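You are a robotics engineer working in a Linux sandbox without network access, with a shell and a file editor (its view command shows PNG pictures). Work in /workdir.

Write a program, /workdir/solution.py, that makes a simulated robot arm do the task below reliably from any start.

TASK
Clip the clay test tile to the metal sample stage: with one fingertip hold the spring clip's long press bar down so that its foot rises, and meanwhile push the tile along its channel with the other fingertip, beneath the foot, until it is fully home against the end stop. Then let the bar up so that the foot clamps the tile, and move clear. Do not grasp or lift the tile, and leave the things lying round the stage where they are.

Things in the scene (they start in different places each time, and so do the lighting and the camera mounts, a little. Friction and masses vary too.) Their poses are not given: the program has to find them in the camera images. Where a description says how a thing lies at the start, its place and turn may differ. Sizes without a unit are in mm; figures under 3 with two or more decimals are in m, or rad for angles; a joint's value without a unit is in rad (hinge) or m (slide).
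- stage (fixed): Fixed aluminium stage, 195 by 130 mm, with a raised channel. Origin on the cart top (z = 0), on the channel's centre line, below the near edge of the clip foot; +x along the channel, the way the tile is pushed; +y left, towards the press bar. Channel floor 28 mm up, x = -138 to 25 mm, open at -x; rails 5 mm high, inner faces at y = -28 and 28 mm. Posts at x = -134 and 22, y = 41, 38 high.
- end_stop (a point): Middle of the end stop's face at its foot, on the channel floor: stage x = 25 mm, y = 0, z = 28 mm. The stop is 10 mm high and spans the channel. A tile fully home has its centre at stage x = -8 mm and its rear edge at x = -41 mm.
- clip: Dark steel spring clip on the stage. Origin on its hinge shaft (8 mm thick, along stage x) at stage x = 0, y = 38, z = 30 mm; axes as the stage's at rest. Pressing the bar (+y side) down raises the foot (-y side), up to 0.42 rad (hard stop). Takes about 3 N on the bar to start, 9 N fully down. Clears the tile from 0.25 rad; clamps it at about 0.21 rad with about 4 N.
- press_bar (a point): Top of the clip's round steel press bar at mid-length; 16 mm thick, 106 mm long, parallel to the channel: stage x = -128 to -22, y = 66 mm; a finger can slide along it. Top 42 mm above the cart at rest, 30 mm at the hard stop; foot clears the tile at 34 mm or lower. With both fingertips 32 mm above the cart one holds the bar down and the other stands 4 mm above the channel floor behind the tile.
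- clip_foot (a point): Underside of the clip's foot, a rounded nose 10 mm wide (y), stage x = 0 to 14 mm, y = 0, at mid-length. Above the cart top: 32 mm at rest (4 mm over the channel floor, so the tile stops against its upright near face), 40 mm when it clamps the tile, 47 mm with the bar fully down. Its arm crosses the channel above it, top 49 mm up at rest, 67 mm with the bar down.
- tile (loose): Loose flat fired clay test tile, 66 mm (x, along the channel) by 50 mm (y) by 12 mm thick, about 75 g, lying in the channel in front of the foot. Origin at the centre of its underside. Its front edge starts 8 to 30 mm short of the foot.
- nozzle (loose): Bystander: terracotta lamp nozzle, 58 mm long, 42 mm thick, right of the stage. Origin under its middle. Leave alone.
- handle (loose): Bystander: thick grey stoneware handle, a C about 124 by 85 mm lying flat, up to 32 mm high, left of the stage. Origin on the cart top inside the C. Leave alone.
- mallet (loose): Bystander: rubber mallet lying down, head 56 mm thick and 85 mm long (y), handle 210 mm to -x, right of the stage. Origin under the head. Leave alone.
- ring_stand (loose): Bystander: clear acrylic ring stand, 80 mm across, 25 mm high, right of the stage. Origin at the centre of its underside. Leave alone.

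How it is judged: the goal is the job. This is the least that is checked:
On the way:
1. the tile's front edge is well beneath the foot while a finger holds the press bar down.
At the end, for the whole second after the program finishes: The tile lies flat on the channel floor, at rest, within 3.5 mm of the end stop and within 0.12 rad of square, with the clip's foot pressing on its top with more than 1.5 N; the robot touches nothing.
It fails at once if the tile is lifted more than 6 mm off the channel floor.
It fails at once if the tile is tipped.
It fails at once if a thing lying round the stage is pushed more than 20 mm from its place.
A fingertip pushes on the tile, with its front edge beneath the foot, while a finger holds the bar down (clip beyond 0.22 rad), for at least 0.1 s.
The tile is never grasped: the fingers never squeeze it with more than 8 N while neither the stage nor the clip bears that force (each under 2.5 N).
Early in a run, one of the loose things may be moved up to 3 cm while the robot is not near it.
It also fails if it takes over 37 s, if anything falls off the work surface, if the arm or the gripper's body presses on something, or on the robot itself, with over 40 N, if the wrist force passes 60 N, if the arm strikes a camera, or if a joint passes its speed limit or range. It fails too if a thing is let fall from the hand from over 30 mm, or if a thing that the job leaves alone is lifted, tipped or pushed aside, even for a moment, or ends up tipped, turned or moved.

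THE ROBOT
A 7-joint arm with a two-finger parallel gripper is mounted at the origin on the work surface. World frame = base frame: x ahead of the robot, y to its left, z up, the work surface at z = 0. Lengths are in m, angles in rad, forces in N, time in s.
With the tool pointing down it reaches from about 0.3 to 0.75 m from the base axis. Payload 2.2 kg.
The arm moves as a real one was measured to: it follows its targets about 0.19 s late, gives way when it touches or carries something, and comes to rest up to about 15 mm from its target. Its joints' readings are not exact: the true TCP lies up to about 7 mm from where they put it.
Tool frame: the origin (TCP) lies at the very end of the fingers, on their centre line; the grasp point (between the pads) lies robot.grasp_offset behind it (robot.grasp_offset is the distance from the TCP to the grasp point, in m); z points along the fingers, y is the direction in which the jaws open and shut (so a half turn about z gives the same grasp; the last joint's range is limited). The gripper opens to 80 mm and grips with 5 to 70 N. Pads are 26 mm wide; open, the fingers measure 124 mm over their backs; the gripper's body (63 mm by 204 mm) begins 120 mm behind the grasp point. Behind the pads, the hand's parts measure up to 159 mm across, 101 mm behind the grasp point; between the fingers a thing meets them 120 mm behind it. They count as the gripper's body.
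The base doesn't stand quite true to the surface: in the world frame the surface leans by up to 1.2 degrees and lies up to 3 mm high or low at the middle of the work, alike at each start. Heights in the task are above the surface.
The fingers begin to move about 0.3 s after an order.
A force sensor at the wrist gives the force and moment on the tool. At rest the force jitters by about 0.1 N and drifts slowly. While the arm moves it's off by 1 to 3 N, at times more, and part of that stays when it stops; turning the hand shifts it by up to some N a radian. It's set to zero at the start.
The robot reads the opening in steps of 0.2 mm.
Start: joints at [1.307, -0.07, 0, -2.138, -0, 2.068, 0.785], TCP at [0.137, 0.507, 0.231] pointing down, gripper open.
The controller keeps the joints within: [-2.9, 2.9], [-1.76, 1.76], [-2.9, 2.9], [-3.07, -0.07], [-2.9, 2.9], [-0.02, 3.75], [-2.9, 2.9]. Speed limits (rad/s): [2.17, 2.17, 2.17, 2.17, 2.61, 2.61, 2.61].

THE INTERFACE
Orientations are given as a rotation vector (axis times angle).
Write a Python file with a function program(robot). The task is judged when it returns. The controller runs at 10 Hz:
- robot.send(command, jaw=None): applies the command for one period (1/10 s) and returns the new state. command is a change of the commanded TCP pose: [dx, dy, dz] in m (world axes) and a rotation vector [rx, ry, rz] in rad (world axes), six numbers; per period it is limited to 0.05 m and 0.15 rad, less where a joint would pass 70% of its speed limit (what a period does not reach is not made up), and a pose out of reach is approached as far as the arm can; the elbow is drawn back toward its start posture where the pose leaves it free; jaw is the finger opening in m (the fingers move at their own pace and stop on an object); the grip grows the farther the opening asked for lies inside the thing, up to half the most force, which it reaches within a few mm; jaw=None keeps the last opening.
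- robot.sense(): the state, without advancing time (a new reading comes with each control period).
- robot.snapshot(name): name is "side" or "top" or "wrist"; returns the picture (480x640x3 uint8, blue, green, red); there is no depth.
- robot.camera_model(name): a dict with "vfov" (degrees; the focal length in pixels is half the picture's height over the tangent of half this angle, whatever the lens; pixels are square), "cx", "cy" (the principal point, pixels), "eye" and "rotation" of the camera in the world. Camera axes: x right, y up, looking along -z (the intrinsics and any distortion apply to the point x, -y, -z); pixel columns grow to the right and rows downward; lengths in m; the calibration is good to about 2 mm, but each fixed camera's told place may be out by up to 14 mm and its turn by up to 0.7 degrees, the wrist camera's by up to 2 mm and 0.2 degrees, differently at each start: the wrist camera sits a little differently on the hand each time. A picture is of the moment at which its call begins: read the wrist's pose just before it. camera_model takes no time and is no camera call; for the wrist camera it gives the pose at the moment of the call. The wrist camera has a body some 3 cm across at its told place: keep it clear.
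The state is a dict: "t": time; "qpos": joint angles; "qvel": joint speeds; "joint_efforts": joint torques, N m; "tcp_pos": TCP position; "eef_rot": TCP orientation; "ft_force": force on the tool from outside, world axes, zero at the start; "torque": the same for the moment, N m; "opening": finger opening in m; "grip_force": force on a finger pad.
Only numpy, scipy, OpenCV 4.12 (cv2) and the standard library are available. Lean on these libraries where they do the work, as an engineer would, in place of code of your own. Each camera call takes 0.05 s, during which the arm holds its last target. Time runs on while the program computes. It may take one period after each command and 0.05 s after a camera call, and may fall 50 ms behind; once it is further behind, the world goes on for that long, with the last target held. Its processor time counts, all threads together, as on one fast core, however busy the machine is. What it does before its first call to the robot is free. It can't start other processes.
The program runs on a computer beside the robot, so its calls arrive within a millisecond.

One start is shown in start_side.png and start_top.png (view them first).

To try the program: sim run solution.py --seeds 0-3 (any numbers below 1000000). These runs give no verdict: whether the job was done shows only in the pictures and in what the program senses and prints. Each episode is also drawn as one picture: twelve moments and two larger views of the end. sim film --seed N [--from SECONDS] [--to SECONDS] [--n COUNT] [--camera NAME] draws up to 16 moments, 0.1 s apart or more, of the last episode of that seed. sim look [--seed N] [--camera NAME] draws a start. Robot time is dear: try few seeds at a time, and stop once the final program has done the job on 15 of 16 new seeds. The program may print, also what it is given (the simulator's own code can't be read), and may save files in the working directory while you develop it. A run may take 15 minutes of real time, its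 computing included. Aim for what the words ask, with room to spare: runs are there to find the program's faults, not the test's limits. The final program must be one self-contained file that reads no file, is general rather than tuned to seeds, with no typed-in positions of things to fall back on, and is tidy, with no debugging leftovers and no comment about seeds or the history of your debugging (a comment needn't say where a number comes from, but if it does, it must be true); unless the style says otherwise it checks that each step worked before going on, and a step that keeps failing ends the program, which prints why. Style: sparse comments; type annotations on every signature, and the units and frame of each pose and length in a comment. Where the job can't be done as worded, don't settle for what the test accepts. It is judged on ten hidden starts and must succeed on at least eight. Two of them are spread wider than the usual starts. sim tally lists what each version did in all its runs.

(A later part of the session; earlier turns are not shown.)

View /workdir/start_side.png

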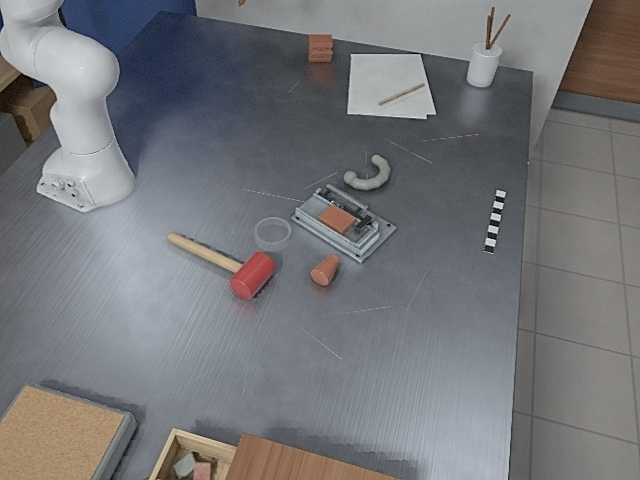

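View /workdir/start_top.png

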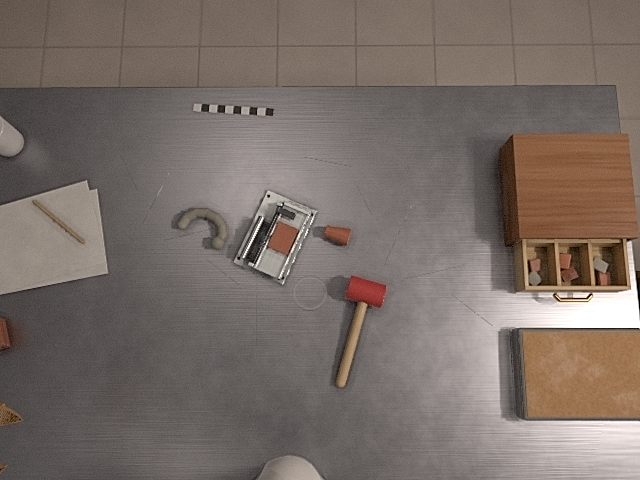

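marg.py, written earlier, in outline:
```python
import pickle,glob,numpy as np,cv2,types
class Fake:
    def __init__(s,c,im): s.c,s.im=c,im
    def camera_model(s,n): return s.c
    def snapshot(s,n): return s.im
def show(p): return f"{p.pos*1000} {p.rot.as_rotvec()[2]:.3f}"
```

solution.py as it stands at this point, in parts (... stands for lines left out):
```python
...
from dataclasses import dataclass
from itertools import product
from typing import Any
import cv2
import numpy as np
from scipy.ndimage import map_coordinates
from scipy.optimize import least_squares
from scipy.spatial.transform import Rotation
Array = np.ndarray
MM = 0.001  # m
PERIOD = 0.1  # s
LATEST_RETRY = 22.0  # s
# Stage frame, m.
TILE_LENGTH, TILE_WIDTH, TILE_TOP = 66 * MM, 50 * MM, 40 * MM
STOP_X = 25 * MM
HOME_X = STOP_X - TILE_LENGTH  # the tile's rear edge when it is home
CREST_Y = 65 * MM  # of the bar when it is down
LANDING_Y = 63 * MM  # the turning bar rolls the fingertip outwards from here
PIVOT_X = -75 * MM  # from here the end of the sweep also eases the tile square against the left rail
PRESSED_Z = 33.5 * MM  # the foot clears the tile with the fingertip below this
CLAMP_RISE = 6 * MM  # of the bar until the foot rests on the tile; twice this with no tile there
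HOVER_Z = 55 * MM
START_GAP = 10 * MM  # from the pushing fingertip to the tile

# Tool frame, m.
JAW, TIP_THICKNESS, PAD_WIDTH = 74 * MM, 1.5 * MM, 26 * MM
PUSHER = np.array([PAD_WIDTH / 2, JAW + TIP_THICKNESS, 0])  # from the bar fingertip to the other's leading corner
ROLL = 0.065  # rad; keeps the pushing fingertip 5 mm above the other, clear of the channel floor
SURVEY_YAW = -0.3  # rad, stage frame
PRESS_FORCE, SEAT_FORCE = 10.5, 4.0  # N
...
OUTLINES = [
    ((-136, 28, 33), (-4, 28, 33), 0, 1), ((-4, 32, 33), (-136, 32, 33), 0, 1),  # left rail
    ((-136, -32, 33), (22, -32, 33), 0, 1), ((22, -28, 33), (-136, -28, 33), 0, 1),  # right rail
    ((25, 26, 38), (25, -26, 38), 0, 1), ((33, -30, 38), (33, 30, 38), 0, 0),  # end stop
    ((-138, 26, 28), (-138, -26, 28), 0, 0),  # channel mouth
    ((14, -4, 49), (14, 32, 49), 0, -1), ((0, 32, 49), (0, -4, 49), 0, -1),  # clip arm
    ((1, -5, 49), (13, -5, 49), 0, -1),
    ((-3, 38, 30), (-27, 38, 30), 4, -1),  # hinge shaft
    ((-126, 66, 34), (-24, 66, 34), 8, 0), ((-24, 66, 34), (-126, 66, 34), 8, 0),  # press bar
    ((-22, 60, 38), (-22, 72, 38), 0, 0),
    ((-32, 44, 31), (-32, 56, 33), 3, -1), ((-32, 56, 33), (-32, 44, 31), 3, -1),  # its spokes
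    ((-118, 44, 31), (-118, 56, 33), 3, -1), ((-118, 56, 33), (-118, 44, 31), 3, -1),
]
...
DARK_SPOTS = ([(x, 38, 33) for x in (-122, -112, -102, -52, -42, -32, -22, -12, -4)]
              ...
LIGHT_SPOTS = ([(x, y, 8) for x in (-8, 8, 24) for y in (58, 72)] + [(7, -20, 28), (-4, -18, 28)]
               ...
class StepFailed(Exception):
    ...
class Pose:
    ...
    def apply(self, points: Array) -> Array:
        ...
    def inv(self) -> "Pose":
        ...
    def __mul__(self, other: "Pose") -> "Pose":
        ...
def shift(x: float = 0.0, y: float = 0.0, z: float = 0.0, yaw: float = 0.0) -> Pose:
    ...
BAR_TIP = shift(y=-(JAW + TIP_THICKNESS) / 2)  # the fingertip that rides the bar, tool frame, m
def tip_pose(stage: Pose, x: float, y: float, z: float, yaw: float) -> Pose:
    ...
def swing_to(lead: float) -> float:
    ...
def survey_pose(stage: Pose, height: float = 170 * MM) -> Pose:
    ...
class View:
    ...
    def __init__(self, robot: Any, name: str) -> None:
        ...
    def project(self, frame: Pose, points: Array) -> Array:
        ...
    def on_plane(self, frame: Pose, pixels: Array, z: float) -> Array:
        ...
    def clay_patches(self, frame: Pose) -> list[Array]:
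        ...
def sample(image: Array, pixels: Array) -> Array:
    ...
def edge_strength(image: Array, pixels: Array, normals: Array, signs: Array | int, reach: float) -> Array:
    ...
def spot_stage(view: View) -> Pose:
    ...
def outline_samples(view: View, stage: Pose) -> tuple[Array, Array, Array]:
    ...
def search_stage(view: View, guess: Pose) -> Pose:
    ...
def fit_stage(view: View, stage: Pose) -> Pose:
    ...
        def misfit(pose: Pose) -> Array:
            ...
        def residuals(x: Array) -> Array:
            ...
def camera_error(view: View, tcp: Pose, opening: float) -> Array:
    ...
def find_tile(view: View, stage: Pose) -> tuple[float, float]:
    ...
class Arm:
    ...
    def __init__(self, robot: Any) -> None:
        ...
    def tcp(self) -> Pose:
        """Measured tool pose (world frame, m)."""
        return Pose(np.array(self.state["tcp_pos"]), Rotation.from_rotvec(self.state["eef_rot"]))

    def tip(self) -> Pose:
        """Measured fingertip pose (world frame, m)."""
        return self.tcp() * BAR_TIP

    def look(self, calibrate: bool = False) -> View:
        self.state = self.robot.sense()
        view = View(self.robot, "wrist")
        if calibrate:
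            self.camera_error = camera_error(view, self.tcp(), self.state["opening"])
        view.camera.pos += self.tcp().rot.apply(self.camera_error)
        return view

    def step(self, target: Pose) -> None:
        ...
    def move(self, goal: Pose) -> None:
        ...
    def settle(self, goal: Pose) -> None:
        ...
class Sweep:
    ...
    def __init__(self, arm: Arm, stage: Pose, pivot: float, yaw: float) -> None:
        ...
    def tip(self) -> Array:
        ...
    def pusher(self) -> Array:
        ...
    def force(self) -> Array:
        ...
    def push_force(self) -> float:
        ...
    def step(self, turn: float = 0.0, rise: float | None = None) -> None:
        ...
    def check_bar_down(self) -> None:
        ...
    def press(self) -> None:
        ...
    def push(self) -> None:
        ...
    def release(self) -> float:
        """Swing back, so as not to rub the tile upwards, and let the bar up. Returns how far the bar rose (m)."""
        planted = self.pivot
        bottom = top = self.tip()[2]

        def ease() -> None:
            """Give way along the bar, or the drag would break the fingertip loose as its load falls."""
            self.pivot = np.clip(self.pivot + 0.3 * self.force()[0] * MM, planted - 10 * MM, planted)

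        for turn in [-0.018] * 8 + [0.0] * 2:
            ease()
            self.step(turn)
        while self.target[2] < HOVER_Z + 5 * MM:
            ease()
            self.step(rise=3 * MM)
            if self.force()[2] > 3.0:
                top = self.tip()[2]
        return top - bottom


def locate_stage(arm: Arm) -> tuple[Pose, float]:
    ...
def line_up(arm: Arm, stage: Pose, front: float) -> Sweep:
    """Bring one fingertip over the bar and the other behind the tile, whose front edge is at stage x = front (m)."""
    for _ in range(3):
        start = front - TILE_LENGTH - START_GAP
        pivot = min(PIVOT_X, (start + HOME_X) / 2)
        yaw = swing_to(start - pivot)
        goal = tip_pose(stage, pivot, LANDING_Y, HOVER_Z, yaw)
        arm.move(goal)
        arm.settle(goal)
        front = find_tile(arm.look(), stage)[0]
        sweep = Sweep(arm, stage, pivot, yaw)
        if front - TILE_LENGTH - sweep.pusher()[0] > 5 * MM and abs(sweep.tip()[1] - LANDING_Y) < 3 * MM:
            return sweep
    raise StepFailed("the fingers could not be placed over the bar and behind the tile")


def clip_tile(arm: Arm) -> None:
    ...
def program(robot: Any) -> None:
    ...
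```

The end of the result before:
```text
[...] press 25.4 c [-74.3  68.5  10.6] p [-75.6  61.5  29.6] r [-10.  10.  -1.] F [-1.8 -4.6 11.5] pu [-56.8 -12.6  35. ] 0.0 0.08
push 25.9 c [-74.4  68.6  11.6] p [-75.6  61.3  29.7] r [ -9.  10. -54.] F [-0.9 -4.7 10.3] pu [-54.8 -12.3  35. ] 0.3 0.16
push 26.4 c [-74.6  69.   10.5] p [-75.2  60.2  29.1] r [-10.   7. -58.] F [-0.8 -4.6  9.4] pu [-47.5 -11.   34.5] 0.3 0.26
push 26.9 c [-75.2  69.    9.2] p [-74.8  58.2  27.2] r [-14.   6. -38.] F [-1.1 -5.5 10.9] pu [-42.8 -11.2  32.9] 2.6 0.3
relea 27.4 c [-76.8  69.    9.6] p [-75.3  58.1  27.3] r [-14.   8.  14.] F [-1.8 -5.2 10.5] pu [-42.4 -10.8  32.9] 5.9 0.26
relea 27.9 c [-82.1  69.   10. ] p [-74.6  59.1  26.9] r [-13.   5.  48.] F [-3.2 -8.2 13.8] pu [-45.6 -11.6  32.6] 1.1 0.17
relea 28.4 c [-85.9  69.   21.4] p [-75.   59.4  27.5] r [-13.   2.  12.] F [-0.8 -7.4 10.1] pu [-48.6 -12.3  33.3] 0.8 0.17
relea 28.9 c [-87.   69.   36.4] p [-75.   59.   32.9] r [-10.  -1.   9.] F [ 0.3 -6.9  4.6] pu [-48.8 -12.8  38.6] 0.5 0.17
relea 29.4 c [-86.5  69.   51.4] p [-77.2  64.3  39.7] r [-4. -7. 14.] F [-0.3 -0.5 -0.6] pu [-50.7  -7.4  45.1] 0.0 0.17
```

```bash
cd /workdir; python3 - <<'E'
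s=open('solution.py').read()
s=s.replace("        start = front - TILE_LENGTH - START_GAP\n","        start = min(front - TILE_LENGTH - START_GAP, LATEST_START_X)\n")
s=s.replace("PRESSED_Z =","LATEST_START_X = PIVOT_X - 15 * MM  # of the sweep, so that the thin fingertip lands across the bar\nPRESSED_Z =")
s=s.replace('''            if self.force()[2] > 3.0:
                top = self.tip()[2]
''','''            if loaded:
                top, loaded = self.tip()[2], self.force()[2] > 3.0
''').replace('''        planted = self.pivot
''','''        planted, loaded = self.pivot, True
''').replace("CLAMP_RISE = 6 * MM  # of the bar until the foot rests on the tile; twice this with no tile there","CLAMP_RISE = 7 * MM  # of the fingertip until the foot rests on the tile; about 13 mm with no tile there")
s=s.replace("    def look(self, calibrate: bool = False) -> View:\n","    def look(self, calibrate: bool = False) -> View:\n        \"\"\"A wrist picture, its camera pose corrected by the latest calibration.\"\"\"\n")
open('solution.py','w').write(s)
E
awk 'length>120{print FILENAME": "FNR}' solution.py; sed -n '1,105p;240,460p' solution.py
```

```text
"""Clip the clay tile to the stage.

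One fingertip is planted on the press bar and holds it down. The hand then swings about that fingertip,
so that the other sweeps the tile home; friction keeps the planted one on the round bar.
"""
from dataclasses import dataclass
from itertools import product
from typing import Any

import cv2
import numpy as np
from scipy.ndimage import map_coordinates
from scipy.optimize import least_squares
from scipy.spatial.transform import Rotation

Array = np.ndarray
MM = 0.001  # m
PERIOD = 0.1  # s
LATEST_RETRY = 22.0  # s

# Stage frame, m.
TILE_LENGTH, TILE_WIDTH, TILE_TOP = 66 * MM, 50 * MM, 40 * MM
STOP_X = 25 * MM
HOME_X = STOP_X - TILE_LENGTH  # the tile's rear edge when it is home
CREST_Y = 65 * MM  # of the bar when it is down
LANDING_Y = 63 * MM  # the turning bar rolls the fingertip outwards from here
PIVOT_X = -75 * MM  # from here the end of the sweep also eases the tile square against the left rail
LATEST_START_X = PIVOT_X - 15 * MM  # of the sweep, so that the thin fingertip lands across the bar
PRESSED_Z = 33.5 * MM  # the foot clears the tile with the fingertip below this
CLAMP_RISE = 7 * MM  # of the fingertip until the foot rests on the tile; about 13 mm with no tile there
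HOVER_Z = 55 * MM
START_GAP = 10 * MM  # from the pushing fingertip to the tile

# Tool frame, m.
JAW, TIP_THICKNESS, PAD_WIDTH = 74 * MM, 1.5 * MM, 26 * MM
PUSHER = np.array([PAD_WIDTH / 2, JAW + TIP_THICKNESS, 0])  # from the bar fingertip to the other's leading corner

ROLL = 0.065  # rad; keeps the pushing fingertip 5 mm above the other, clear of the channel floor
SURVEY_YAW = -0.3  # rad, stage frame
PRESS_FORCE, SEAT_FORCE = 10.5, 4.0  # N

# Outlines on the stage with the clip at rest (stage frame, mm): start, end, radius of a round part,
# and whether the part, which lies left of the line seen from above, is brighter (1) or darker (-1)
# than its surroundings, or may be either (0).
OUTLINES = [
    ((-136, 28, 33), (-4, 28, 33), 0, 1), ((-4, 32, 33), (-136, 32, 33), 0, 1),  # left rail
    ((-136, -32, 33), (22, -32, 33), 0, 1), ((22, -28, 33), (-136, -28, 33), 0, 1),  # right rail
    ((25, 26, 38), (25, -26, 38), 0, 1), ((33, -30, 38), (33, 30, 38), 0, 0),  # end stop
    ((-138, 26, 28), (-138, -26, 28), 0, 0),  # channel mouth
    ((14, -4, 49), (14, 32, 49), 0, -1), ((0, 32, 49), (0, -4, 49), 0, -1),  # clip arm
    ((1, -5, 49), (13, -5, 49), 0, -1),
    ((-3, 38, 30), (-27, 38, 30), 4, -1),  # hinge shaft
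    ((-126, 66, 34), (-24, 66, 34), 8, 0), ((-24, 66, 34), (-126, 66, 34), 8, 0),  # press bar
    ((-22, 60, 38), (-22, 72, 38), 0, 0),
    ((-32, 44, 31), (-32, 56, 33), 3, -1), ((-32, 56, 33), (-32, 44, 31), 3, -1),  # its spokes
    ((-118, 44, 31), (-118, 56, 33), 3, -1), ((-118, 56, 33), (-118, 44, 31), 3, -1),
]
# Spots on the dark clip and on bare aluminium (stage frame, mm).
DARK_SPOTS = ([(x, 38, 33) for x in (-122, -112, -102, -52, -42, -32, -22, -12, -4)]
              + [(7, y, 49) for y in range(0, 37, 6)])
LIGHT_SPOTS = ([(x, y, 8) for x in (-8, 8, 24) for y in (58, 72)] + [(7, -20, 28), (-4, -18, 28)]
               + [(x, y, z) for x, z in ((-130, 28), (30, 38)) for y in (-18, -6, 6, 18)])


class StepFailed(Exception):
    """A step did not work; the message says why."""


@dataclass
class Pose:
    """A frame's origin (m) and orientation in a parent frame."""
    pos: Array
    rot: Rotation

    def apply(self, points: Array) -> Array:
        return self.rot.apply(points) + self.pos

    def inv(self) -> "Pose":
        return Pose(-self.rot.inv().apply(self.pos), self.rot.inv())

    def __mul__(self, other: "Pose") -> "Pose":
        return Pose(self.apply(other.pos), self.rot * other.rot)


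def shift(x: float = 0.0, y: float = 0.0, z: float = 0.0, yaw: float = 0.0) -> Pose:
    """A translation (m) with a turn about z (rad), in the parent frame."""
    return Pose(np.array([x, y, z]), Rotation.from_rotvec([0, 0, yaw]))


BAR_TIP = shift(y=-(JAW + TIP_THICKNESS) / 2)  # the fingertip that rides the bar, tool frame, m


def tip_pose(stage: Pose, x: float, y: float, z: float, yaw: float) -> Pose:
    """World pose of the bar fingertip at x, y, z (m), the hand pointing down and turned by yaw (rad); stage frame."""
    return stage * Pose(np.array([x, y, z]), Rotation.from_euler("xz", [np.pi - ROLL, yaw]))


def swing_to(lead: float) -> float:
    """The hand's yaw (rad) that puts the pushing corner `lead` (m) further along stage x than the bar fingertip."""
    return np.arcsin(np.clip(lead / np.linalg.norm(PUSHER), -1, 1)) - np.arctan2(PUSHER[0], PUSHER[1])


def survey_pose(stage: Pose, height: float = 170 * MM) -> Pose:
    """Bar fingertip pose (world frame, m), `height` above the cart, from which the wrist camera sees the channel."""
    return tip_pose(stage, -65 * MM, CREST_Y, height, SURVEY_YAW)
def camera_error(view: View, tcp: Pose, opening: float) -> Array:
    """How far the wrist camera lies from its told place (tool frame, m), judged by where it sees the fingertips."""
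    pixels, normals = [], []
    for side in (-1, 1):
        corner = np.array([PAD_WIDTH / 2, side * opening / 2, 0])  # tool frame, m, as are the lines below
        tip_edge = corner + np.linspace([-2, 0, 0], [-22, 0, 0], 20) * MM
        back = corner + np.linspace([0, side * 2.1, -2], [0, side * 12, -20], 20) * MM
        for line, inward in ((tip_edge, [side, 0]), (back, [-side * 0.4, 0.9])):
            pixels.append(view.project(tcp, line))
            normals.append(np.tile(inward, (len(line), 1)))
    slips = np.array(list(product(np.arange(-9, 9.1, 0.5), repeat=2)))  # pixels
    trials, normals = np.concatenate(pixels) + slips[:, None], np.concatenate(normals)
    blue, _, red = cv2.split(np.log(view.image.astype(np.float32) + 20))
    tan = np.tanh(edge_strength(red - blue, trials, normals, 1, 2.0) / 0.2).mean(1)
    sharp = np.tanh(edge_strength(view.shade, trials, normals, 0, 0.8) / 0.2).mean(1)
    best = np.argmax(tan + 0.5 * sharp)
    if tan[best] < 0.3:
        raise StepFailed("the fingertips were not seen")
    depth = -view.camera.inv().apply(tcp.pos)[2]
    return (tcp.rot.inv() * view.camera.rot).apply(np.r_[slips[best] * [-1, 1], 0] * depth / view.focal)


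def find_tile(view: View, stage: Pose) -> tuple[float, float]:
    """The x of the tile's front edge (stage frame, m) and its turn from square (rad)."""
    for patch in view.clay_patches(stage):
        (x, y), sides, angle = box = cv2.minAreaRect(patch)
        if abs(y) < 15 * MM and -0.13 < x < 0.02 and 42 * MM < min(sides) and max(sides) < 80 * MM:
            return float(np.sort(cv2.boxPoints(box)[:, 0])[2:].mean()), float(np.radians((angle + 45) % 90 - 45))
    raise StepFailed("the tile was not seen in the channel")


class Arm:
    """Moves the hand by the pose of the bar fingertip."""

    def __init__(self, robot: Any) -> None:
        self.robot = robot
        self.state = robot.sense()
        self.target = self.tip()  # commanded fingertip pose, world frame, m
        self.camera_error = np.zeros(3)  # tool frame, m

    def tcp(self) -> Pose:
        """Measured tool pose (world frame, m)."""
        return Pose(np.array(self.state["tcp_pos"]), Rotation.from_rotvec(self.state["eef_rot"]))

    def tip(self) -> Pose:
        """Measured fingertip pose (world frame, m)."""
        return self.tcp() * BAR_TIP

    def look(self, calibrate: bool = False) -> View:
        """A wrist picture, its camera pose corrected by the latest calibration."""
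        self.state = self.robot.sense()
        view = View(self.robot, "wrist")
        if calibrate:
            self.camera_error = camera_error(view, self.tcp(), self.state["opening"])
        view.camera.pos += self.tcp().rot.apply(self.camera_error)
        return view

    def step(self, target: Pose) -> None:
        """Command a fingertip pose (world frame, m) for one period."""
        old, new = self.target * BAR_TIP.inv(), target * BAR_TIP.inv()
        self.state = self.robot.send(np.r_[new.pos - old.pos, (new.rot * old.rot.inv()).as_rotvec()], JAW)
        self.target = target

    def move(self, goal: Pose) -> None:
        """Move in a straight line to a fingertip pose (world frame, m) and let the arm catch up."""
        start = self.target
        travel, turn = goal.pos - start.pos, (goal.rot * start.rot.inv()).as_rotvec()
        duration = 0.6 + max(np.linalg.norm(travel) / 0.3, np.linalg.norm(turn) / 0.9)
        for u in np.linspace(0, 1, round(duration / PERIOD) + 1)[1:]:
            s = u * u * (3 - 2 * u)
            self.step(Pose(start.pos + s * travel, Rotation.from_rotvec(s * turn) * start.rot))
        for _ in range(4):
            self.step(goal)

    def settle(self, goal: Pose) -> None:
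        """Work off the error that joint friction leaves at `goal` (world frame, m)."""
        trim = np.zeros(6)  # world axes, m and rad
        for _ in range(12):
            tip = self.tip()
            trim += 0.35 * np.r_[goal.pos - tip.pos, (goal.rot * tip.rot.inv()).as_rotvec()] - 0.12 * trim
            self.step(Pose(goal.pos + trim[:3], Rotation.from_rotvec(trim[3:]) * goal.rot))


class Sweep:
    """The contact steps. The arm is a soft spring, so a target below the fingertip acts as a force.

    Positions (m), yaw (rad) and forces (N) are in the stage frame.
    """

    def __init__(self, arm: Arm, stage: Pose, pivot: float, yaw: float) -> None:
        self.arm, self.stage, self.pivot, self.yaw = arm, stage, pivot, yaw
        self.target = stage.inv().apply(arm.target.pos)
        self.lane = LANDING_Y
        self.force_zero, self.torque_zero = np.array(arm.state["ft_force"]), np.array(arm.state["torque"])

    def tip(self) -> Array:
        return self.stage.inv().apply(self.arm.tip().pos)

    def pusher(self) -> Array:
        return (self.stage.inv() * self.arm.tip()).apply(PUSHER)

    def force(self) -> Array:
        return self.stage.rot.inv().apply(self.arm.state["ft_force"] - self.force_zero)

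    def push_force(self) -> float:
        """The pushing finger's share of the backward force, told from the moment about the tool's axis."""
        to_tool = self.arm.tcp().rot.inv()
        force = to_tool.apply(self.arm.state["ft_force"] - self.force_zero)
        torque = to_tool.apply(self.arm.state["torque"] - self.torque_zero)
        return torque[2] / PUSHER[1] - force[0] / 2

    def step(self, turn: float = 0.0, rise: float | None = None) -> None:
        """Swing by `turn` (rad) and raise the target by `rise` (m); without a rise, keep the bar pressed."""
        if rise is None:
            rise = np.clip(0.3 * (self.force()[2] - PRESS_FORCE), -1.5, 1.5) * MM
        place = np.array([self.pivot, self.lane])
        steered = place + np.clip(place - self.tip()[:2], -4 * MM, 4 * MM)
        self.target += np.r_[0.4 * (steered - self.target[:2]), rise]
        self.yaw += turn
        self.arm.step(tip_pose(self.stage, *self.target, self.yaw))

    def check_bar_down(self) -> None:
        _, y, z = self.tip()
        if abs(y - CREST_Y) > 7 * MM or z > PRESSED_Z:
            raise StepFailed(f"the fingertip is not holding the bar down (y {y / MM:.0f}, z {z / MM:.0f} mm)")

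    def press(self) -> None:
        met_bar = False
        while self.force()[2] < PRESS_FORCE - 1 and self.target[2] > 0:
            self.step(rise=-2 * MM)
            if self.force()[2] > 2.5 and self.tip()[2] > 30 * MM:
                met_bar, self.lane = True, CREST_Y
        for _ in range(4):
            self.step()
        if not met_bar:
            raise StepFailed("the fingertip missed the bar")
        self.check_bar_down()

    def push(self) -> None:
        """Swing until the end stop pushes back through the tile."""
        last_yaw = swing_to(HOME_X + 12 * MM - self.pivot)
        while True:
            short = HOME_X - self.pusher()[0]
            if short < 4 * MM and self.push_force() > SEAT_FORCE:
                return
            if self.push_force() > 2 * SEAT_FORCE or self.yaw > last_yaw:
                raise StepFailed(f"the push ended {short / MM:.0f} mm short of home")
            self.step(0.02 if short > 8 * MM else 0.008)
            self.check_bar_down()

    def release(self) -> float:
        """Swing back, so as not to rub the tile upwards, and let the bar up. Returns how far the bar rose (m)."""
        planted, loaded = self.pivot, True
        bottom = top = self.tip()[2]

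        def ease() -> None:
            """Give way along the bar, or the drag would break the fingertip loose as its load falls."""
            self.pivot = np.clip(self.pivot + 0.3 * self.force()[0] * MM, planted - 10 * MM, planted)

        for turn in [-0.018] * 8 + [0.0] * 2:
            ease()
            self.step(turn)
        while self.target[2] < HOVER_Z + 5 * MM:
            ease()
            self.step(rise=3 * MM)
            if loaded:
                top, loaded = self.tip()[2], self.force()[2] > 3.0
        return top - bottom


def locate_stage(arm: Arm) -> tuple[Pose, float]:
    """The stage pose (world frame, m) and the x of the tile's front edge (stage frame, m)."""
    try:
        stage = spot_stage(View(arm.robot, "top"))
    except StepFailed:
        stage = spot_stage(View(arm.robot, "side"))
    arm.move(survey_pose(stage, 220 * MM))
    for attempt in range(3):
        try:
            stage = spot_stage(arm.look())
            arm.move(survey_pose(stage))
            view = arm.look(calibrate=True)
            stage = fit_stage(view, search_stage(view, stage))
            return stage, find_tile(view, stage)[0]
        except StepFailed as failure:
            print(f"Look {attempt + 1} failed: {failure}.")
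            arm.move(survey_pose(stage * shift(y=-20 * MM * (attempt + 1)), 220 * MM))
    raise StepFailed("the stage could not be located")


def line_up(arm: Arm, stage: Pose, front: float) -> Sweep:
    """Bring one fingertip over the bar and the other behind the tile, whose front edge is at stage x = front (m)."""
    for _ in range(3):
        start = min(front - TILE_LENGTH - START_GAP, LATEST_START_X)
        pivot = min(PIVOT_X, (start + HOME_X) / 2)
        yaw = swing_to(start - pivot)
        goal = tip_pose(stage, pivot, LANDING_Y, HOVER_Z, yaw)
        arm.move(goal)
        arm.settle(goal)
        front = find_tile(arm.look(), stage)[0]
        sweep = Sweep(arm, stage, pivot, yaw)
        if front - TILE_LENGTH - sweep.pusher()[0] > 5 * MM and abs(sweep.tip()[1] - LANDING_Y) < 3 * MM:
            return sweep
    raise StepFailed("the fingers could not be placed over the bar and behind the tile")


def clip_tile(arm: Arm) -> None:
    stage, front = locate_stage(arm)
    while True:
        sweep = line_up(arm, stage, front)
        try:
            sweep.press()
            sweep.push()
        except StepFailed as failure:
            print(f"Backing off: {failure}.")
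        rise = sweep.release()
        arm.move(survey_pose(stage))
        front, turn = find_tile(arm.look(), stage)
        outcome = (f"the tile is {(STOP_X - front) / MM:.1f} mm from the end stop and {abs(turn):.2f} rad from square, "
                   f"and the bar rose {rise / MM:.1f} mm")
        if front > STOP_X - 2.5 * MM and abs(turn) < 0.1 and abs(rise - CLAMP_RISE) < 4 * MM:
```

```bash
cd /workdir; sed -i 's/^TILE_LENGTH, TILE_WIDTH, TILE_TOP = 66 \* MM, 50 \* MM, 40 \* MM/TILE_LENGTH, TILE_TOP = 66 * MM, 40 * MM/; s/the fingertip that rides the bar/the fingertip that holds the bar/' solution.py; grep -c TILE_WIDTH solution.py; sim run solution.py --seeds 2000-2007
```

```text
0
seed 2000: ran (19.57 s, 0.23 s of it while the program computed)
  peaks (forces smoothed over 0.04 s; joint_speed as a share of its limit): {'wrist_N': 13.82, 'joint_speed': 0.23}
  printed:
    Done: the tile is -0.3 mm from the end stop and 0.00 rad from square, and the bar rose 7.6 mm.
seed 2001: ran (20.26 s, 0.21 s of it while the program computed)
  peaks (forces smoothed over 0.04 s; joint_speed as a share of its limit): {'wrist_N': 14.51, 'joint_speed': 0.24}
  printed:
    Done: the tile is -0.7 mm from the end stop and 0.01 rad from square, and the bar rose 7.1 mm.
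seed 2002: ran (19.98 s, 0.23 s of it while the program computed)
  peaks (forces smoothed over 0.04 s; joint_speed as a share of its limit): {'wrist_N': 14.56, 'joint_speed': 0.26}
  printed:
    Done: the tile is -0.3 mm from the end stop and 0.01 rad from square, and the bar rose 7.6 mm.
seed 2003: ran (19.13 s, 0.18 s of it while the program computed)
  peaks (forces smoothed over 0.04 s; joint_speed as a share of its limit): {'wrist_N': 14.14, 'joint_speed': 0.23}
  printed:
    Done: the tile is -0.1 mm from the end stop and 0.01 rad from square, and the bar rose 7.5 mm.
seed 2004: ran (20.66 s, 0.31 s of it while the program computed)
  peaks (forces smoothed over 0.04 s; joint_speed as a share of its limit): {'wrist_N': 14.78, 'joint_speed': 0.26}
  printed:
    Done: the tile is -0.5 mm from the end stop and 0.00 rad from square, and the bar rose 7.9 mm.
seed 2005: ran (20.8 s, 0.15 s of it while the program computed)
  peaks (forces smoothed over 0.04 s; joint_speed as a share of its limit): {'wrist_N': 14.06, 'joint_speed': 0.23}
  printed:
    Done: the tile is 0.0 mm from the end stop and 0.00 rad from square, and the bar rose 7.1 mm.
seed 2006: ran (20.21 s, 0.16 s of it while the program computed)
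  peaks (forces smoothed over 0.04 s; joint_speed as a share of its limit): {'wrist_N': 13.74, 'joint_speed': 0.22}
  printed:
    Done: the tile is -0.1 mm from the end stop and 0.00 rad from square, and the bar rose 7.9 mm.
seed 2007: ran (20.41 s, 0.16 s of it while the program computed)
  peaks (forces smoothed over 0.04 s; joint_speed as a share of its limit): {'wrist_N': 14.56, 'joint_speed': 0.27}
  printed:
    Done: the tile is -0.3 mm from the end stop and 0.01 rad from square, and the bar rose 6.8 mm.
seed 2000 drawn, picture: /workdir/pics/film_25_2000.png
seed 2001 drawn, picture: /workdir/pics/film_25_2001.png
seed 2002 drawn, picture: /workdir/pics/film_25_2002.png
seed 2003 drawn, picture: /workdir/pics/film_25_2003.png
seed 2004 drawn, picture: /workdir/pics/film_25_2004.png
seed 2005 drawn, picture: /workdir/pics/film_25_2005.png
seed 2006 drawn, picture: /workdir/pics/film_25_2006.png
seed 2007 drawn, picture: /workdir/pics/film_25_2007.png
8 run
```

```bash
cd /workdir; sim run solution.py --seeds 2008-2015 | grep -v drawn; python3 -c "
import cv2,glob,numpy as np
I=[]
for s in range(2000,2016):
    im=cv2.imread(glob.glob(f'pics/film_*_{s}.png')[0])[675:1030,60:560]; I.append(im)
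cv2.imwrite('m.png',np.vstack([np.hstack(I[i:i+4]) for i in range(0,16,4)]))"; sim film --seed 2004 --from 9 --to 18.5 --n 16 --camera wrist; sim tally
```

View /workdir/m.png

```text
seed 2008: ran (20.74 s, 0.09 s of it while the program computed)
  peaks (forces smoothed over 0.04 s; joint_speed as a share of its limit): {'wrist_N': 14.56, 'joint_speed': 0.26}
  printed:
    Done: the tile is 0.0 mm from the end stop and 0.01 rad from square, and the bar rose 7.7 mm.
seed 2009: ran (20.36 s, 0.11 s of it while the program computed)
  peaks (forces smoothed over 0.04 s; joint_speed as a share of its limit): {'wrist_N': 14.06, 'joint_speed': 0.24}
  printed:
    Done: the tile is -0.5 mm from the end stop and 0.01 rad from square, and the bar rose 7.7 mm.
seed 2010: ran (19.54 s, 0.09 s of it while the program computed)
  peaks (forces smoothed over 0.04 s; joint_speed as a share of its limit): {'wrist_N': 13.91, 'joint_speed': 0.22}
  printed:
    Done: the tile is -0.0 mm from the end stop and 0.00 rad from square, and the bar rose 7.9 mm.
seed 2011: ran (20.22 s, 0.17 s of it while the program computed)
  peaks (forces smoothed over 0.04 s; joint_speed as a share of its limit): {'wrist_N': 13.81, 'joint_speed': 0.28}
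  printed:
    Done: the tile is 0.0 mm from the end stop and 0.00 rad from square, and the bar rose 7.9 mm.
seed 2012: ran (20.12 s, 0.07 s of it while the program computed)
  peaks (forces smoothed over 0.04 s; joint_speed as a share of its limit): {'wrist_N': 13.52, 'joint_speed': 0.29}
  printed:
    Done: the tile is -0.1 mm from the end stop and 0.00 rad from square, and the bar rose 8.2 mm.
seed 2013: ran (20.02 s, 0.27 s of it while the program computed)
  peaks (forces smoothed over 0.04 s; joint_speed as a share of its limit): {'wrist_N': 14.72, 'joint_speed': 0.26}
  printed:
    Done: the tile is 0.3 mm from the end stop and 0.00 rad from square, and the bar rose 5.9 mm.
seed 2014: ran (19.5 s, 0.15 s of it while the program computed)
  peaks (forces smoothed over 0.04 s; joint_speed as a share of its limit): {'wrist_N': 13.73, 'joint_speed': 0.22}
  printed:
    Done: the tile is -0.6 mm from the end stop and 0.02 rad from square, and the bar rose 7.6 mm.
seed 2015: ran (21.07 s, 0.22 s of it while the program computed)
  peaks (forces smoothed over 0.04 s; joint_speed as a share of its limit): {'wrist_N': 15.05, 'joint_speed': 0.24}
  printed:
    Done: the tile is 0.1 mm from the end stop and 0.00 rad from square, and the bar rose 8.0 mm.
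8 run
picture: /workdir/pics/part_2_2004.png
version 1, probe.py: 1 runs, on seeds 3; peak wrist force 1 N, highest fall 0 mm, largest shift of a thing to be left alone 0 mm
version 2, exp.py: 1 runs, on seeds 1; peak wrist force 30 N, highest fall 7 mm, largest shift of a thing to be left alone 0 mm
version 3, exp.py: 1 runs, on seeds 1; peak wrist force 20 N, highest fall 0 mm, largest shift of a thing to be left alone 0 mm
version 4, dev.py: 1 runs, on seeds 4; peak wrist force 13 N, highest fall 0 mm, largest shift of a thing to be left alone 0 mm
version 5, exp.py: 1 runs, on seeds 3; peak wrist force 6 N, highest fall 0 mm, largest shift of a thing to be left alone 0 mm
version 6, dev.py: 7 runs, on seeds 4-10; peak wrist force 17 N, highest fall 0 mm, largest shift of a thing to be left alone 0 mm
version 7, dev.py: 3 runs, on seeds 126-127,137; peak wrist force 17 N, highest fall 0 mm, largest shift of a thing to be left alone 0 mm
version 8, dev.py: 1 runs, on seeds 126; peak wrist force 14 N, highest fall 0 mm, largest shift of a thing to be left alone 0 mm
version 9, exp.py: 1 runs, on seeds 112; peak wrist force 17 N, highest fall 0 mm, largest shift of a thing to be left alone 0 mm
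version 10, solution.py as it stands: 16 runs, on seeds 2000-2015; peak wrist force 15 N, highest fall 0 mm, largest shift of a thing to be left alone 0 mm
```

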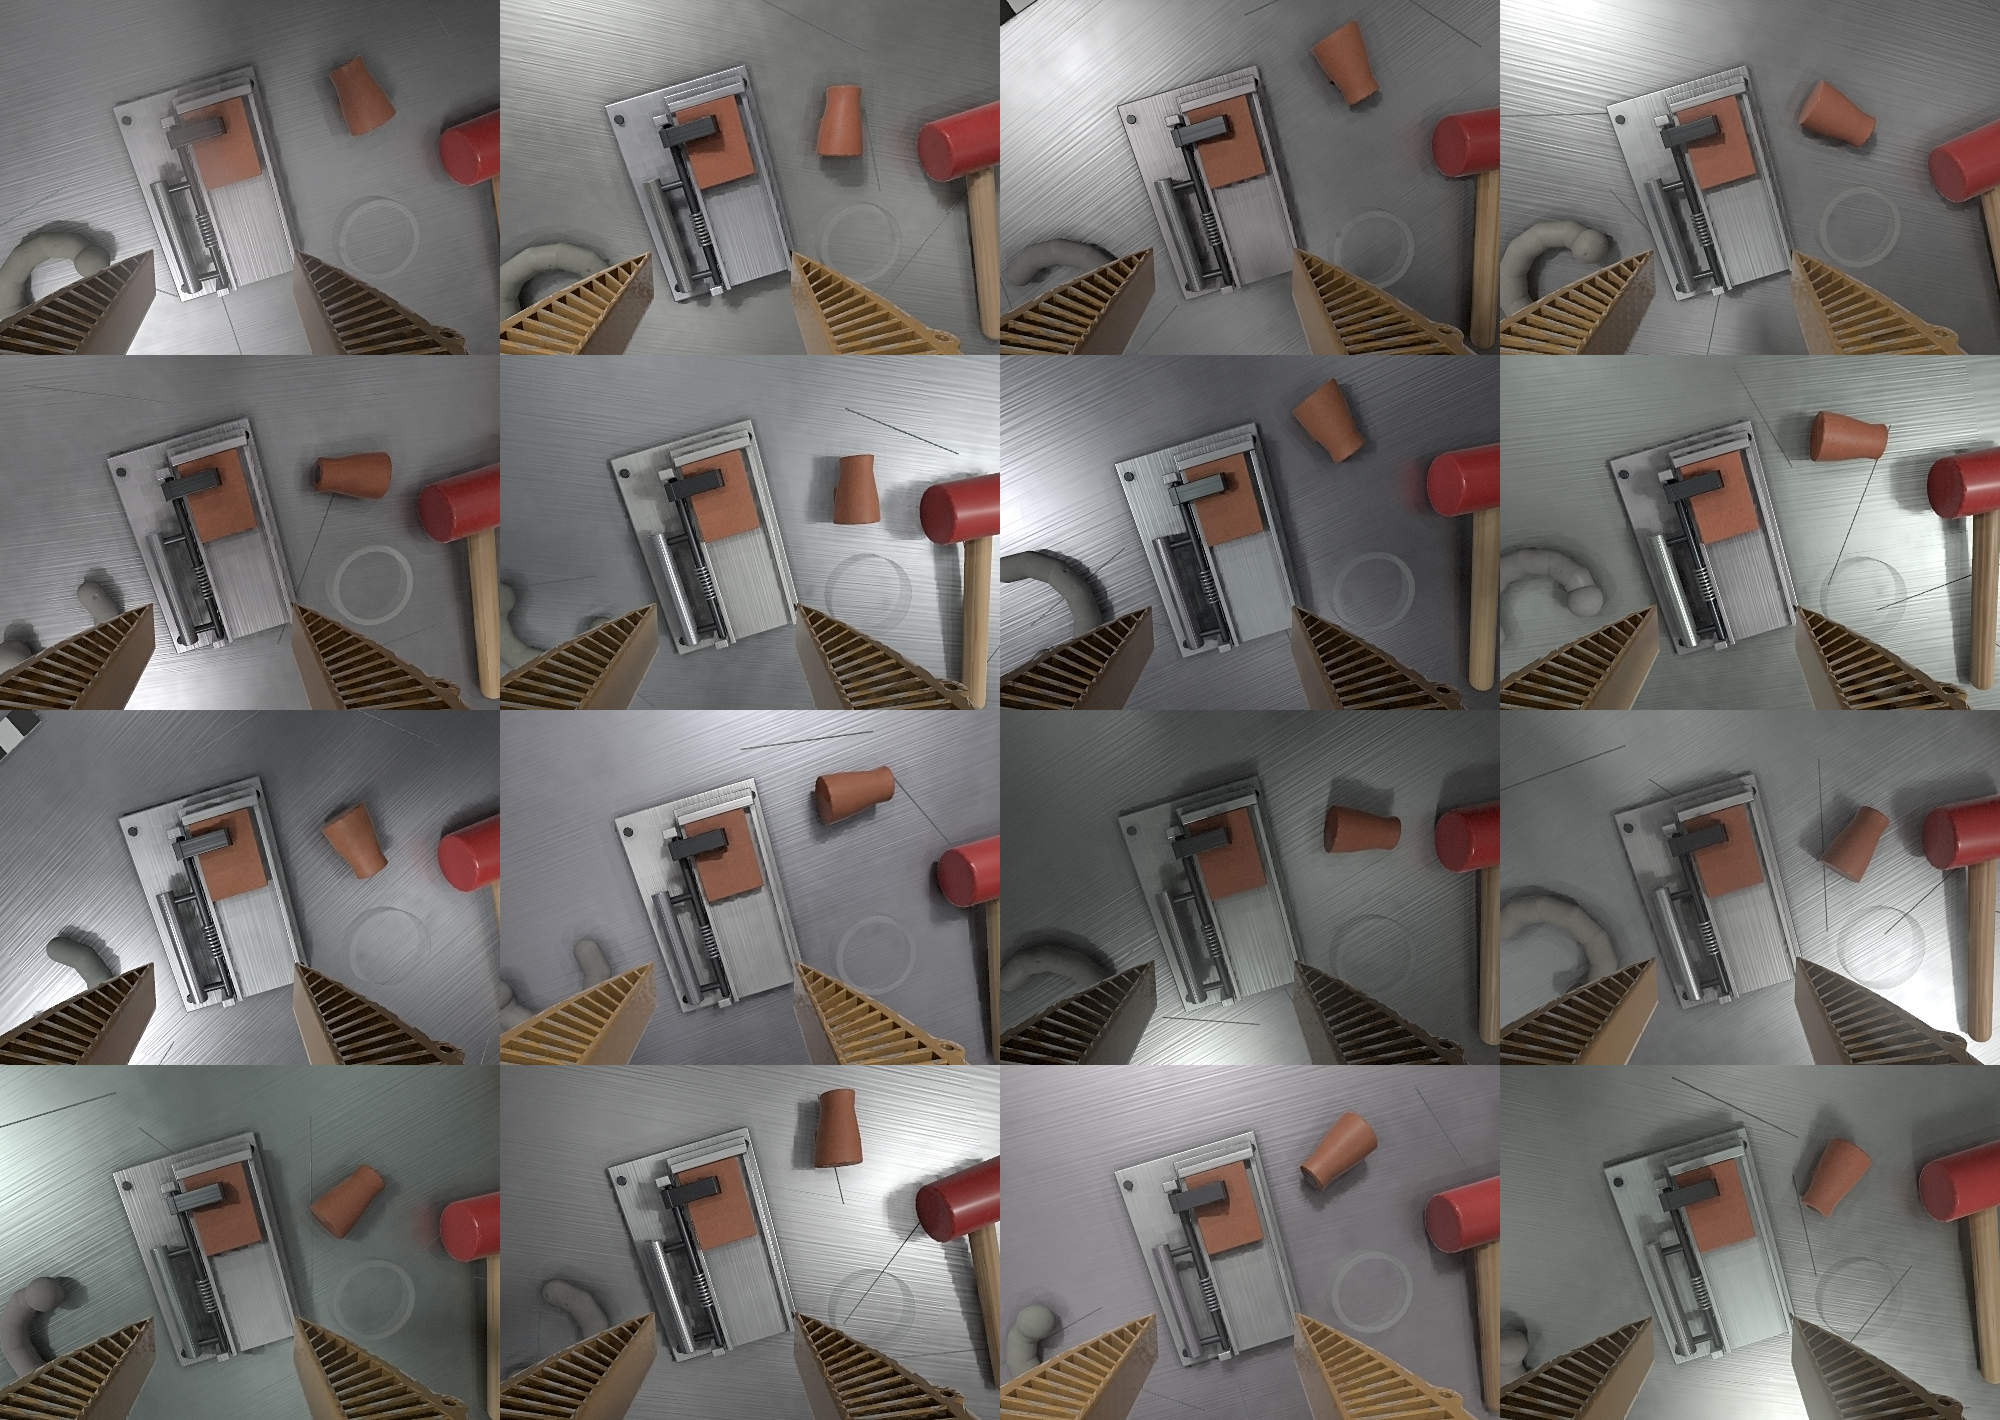

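```bash
cd /workdir; cat > tan.py <<'E'
from marg import *
L=pickle.load(open(glob.glob('d/run011*')[0],'rb')); c,_,s=L['views'][2]; tcp=Pose(s['tcp_pos'],Rotation.from_rotvec(s['eef_rot']))
for k in range(2000,2016):
    im=cv2.resize(cv2.imread(glob.glob(f'pics/film_*_{k}.png')[0])[675:1125,:600],(640,480),interpolation=cv2.INTER_CUBIC)
    try: e=camera_error(View(Fake(c,im),''),tcp,s['opening'])
    except StepFailed: e=None
    print(k,round(M['tan'],2),e*1000 if e is not None else e)
E
python3 tan.py
```

View /workdir/pics/part_2_2004.png

```text
2000 0.31 [ 3.5 -0.   0.9]
2001 0.63 [4.2 0.5 1.1]
2002 0.68 [ 2.8 -0.   0.7]
2003 0.61 [ 4.  -0.2  1. ]
2004 0.72 [3.3 0.2 0.8]
2005 0.69 [ 3.3 -1.9  0.8]
2006 0.63 [4.2 0.7 1.1]
2007 0.62 [ 4.2 -2.2  1.1]
2008 0.56 [ 4.2 -0.5  1.1]
2009 0.68 [ 4.2 -0.5  1.1]
2010 0.35 [ 4.2 -0.7  1.1]
2011 0.56 [ 2.6 -1.2  0.7]
2012 0.65 [ 4.2 -0.2  1.1]
2013 0.69 [ 2.8 -1.   0.7]
2014 0.67 [ 3.  -1.7  0.8]
2015 0.48 [4.2 0.7 1.1]
```

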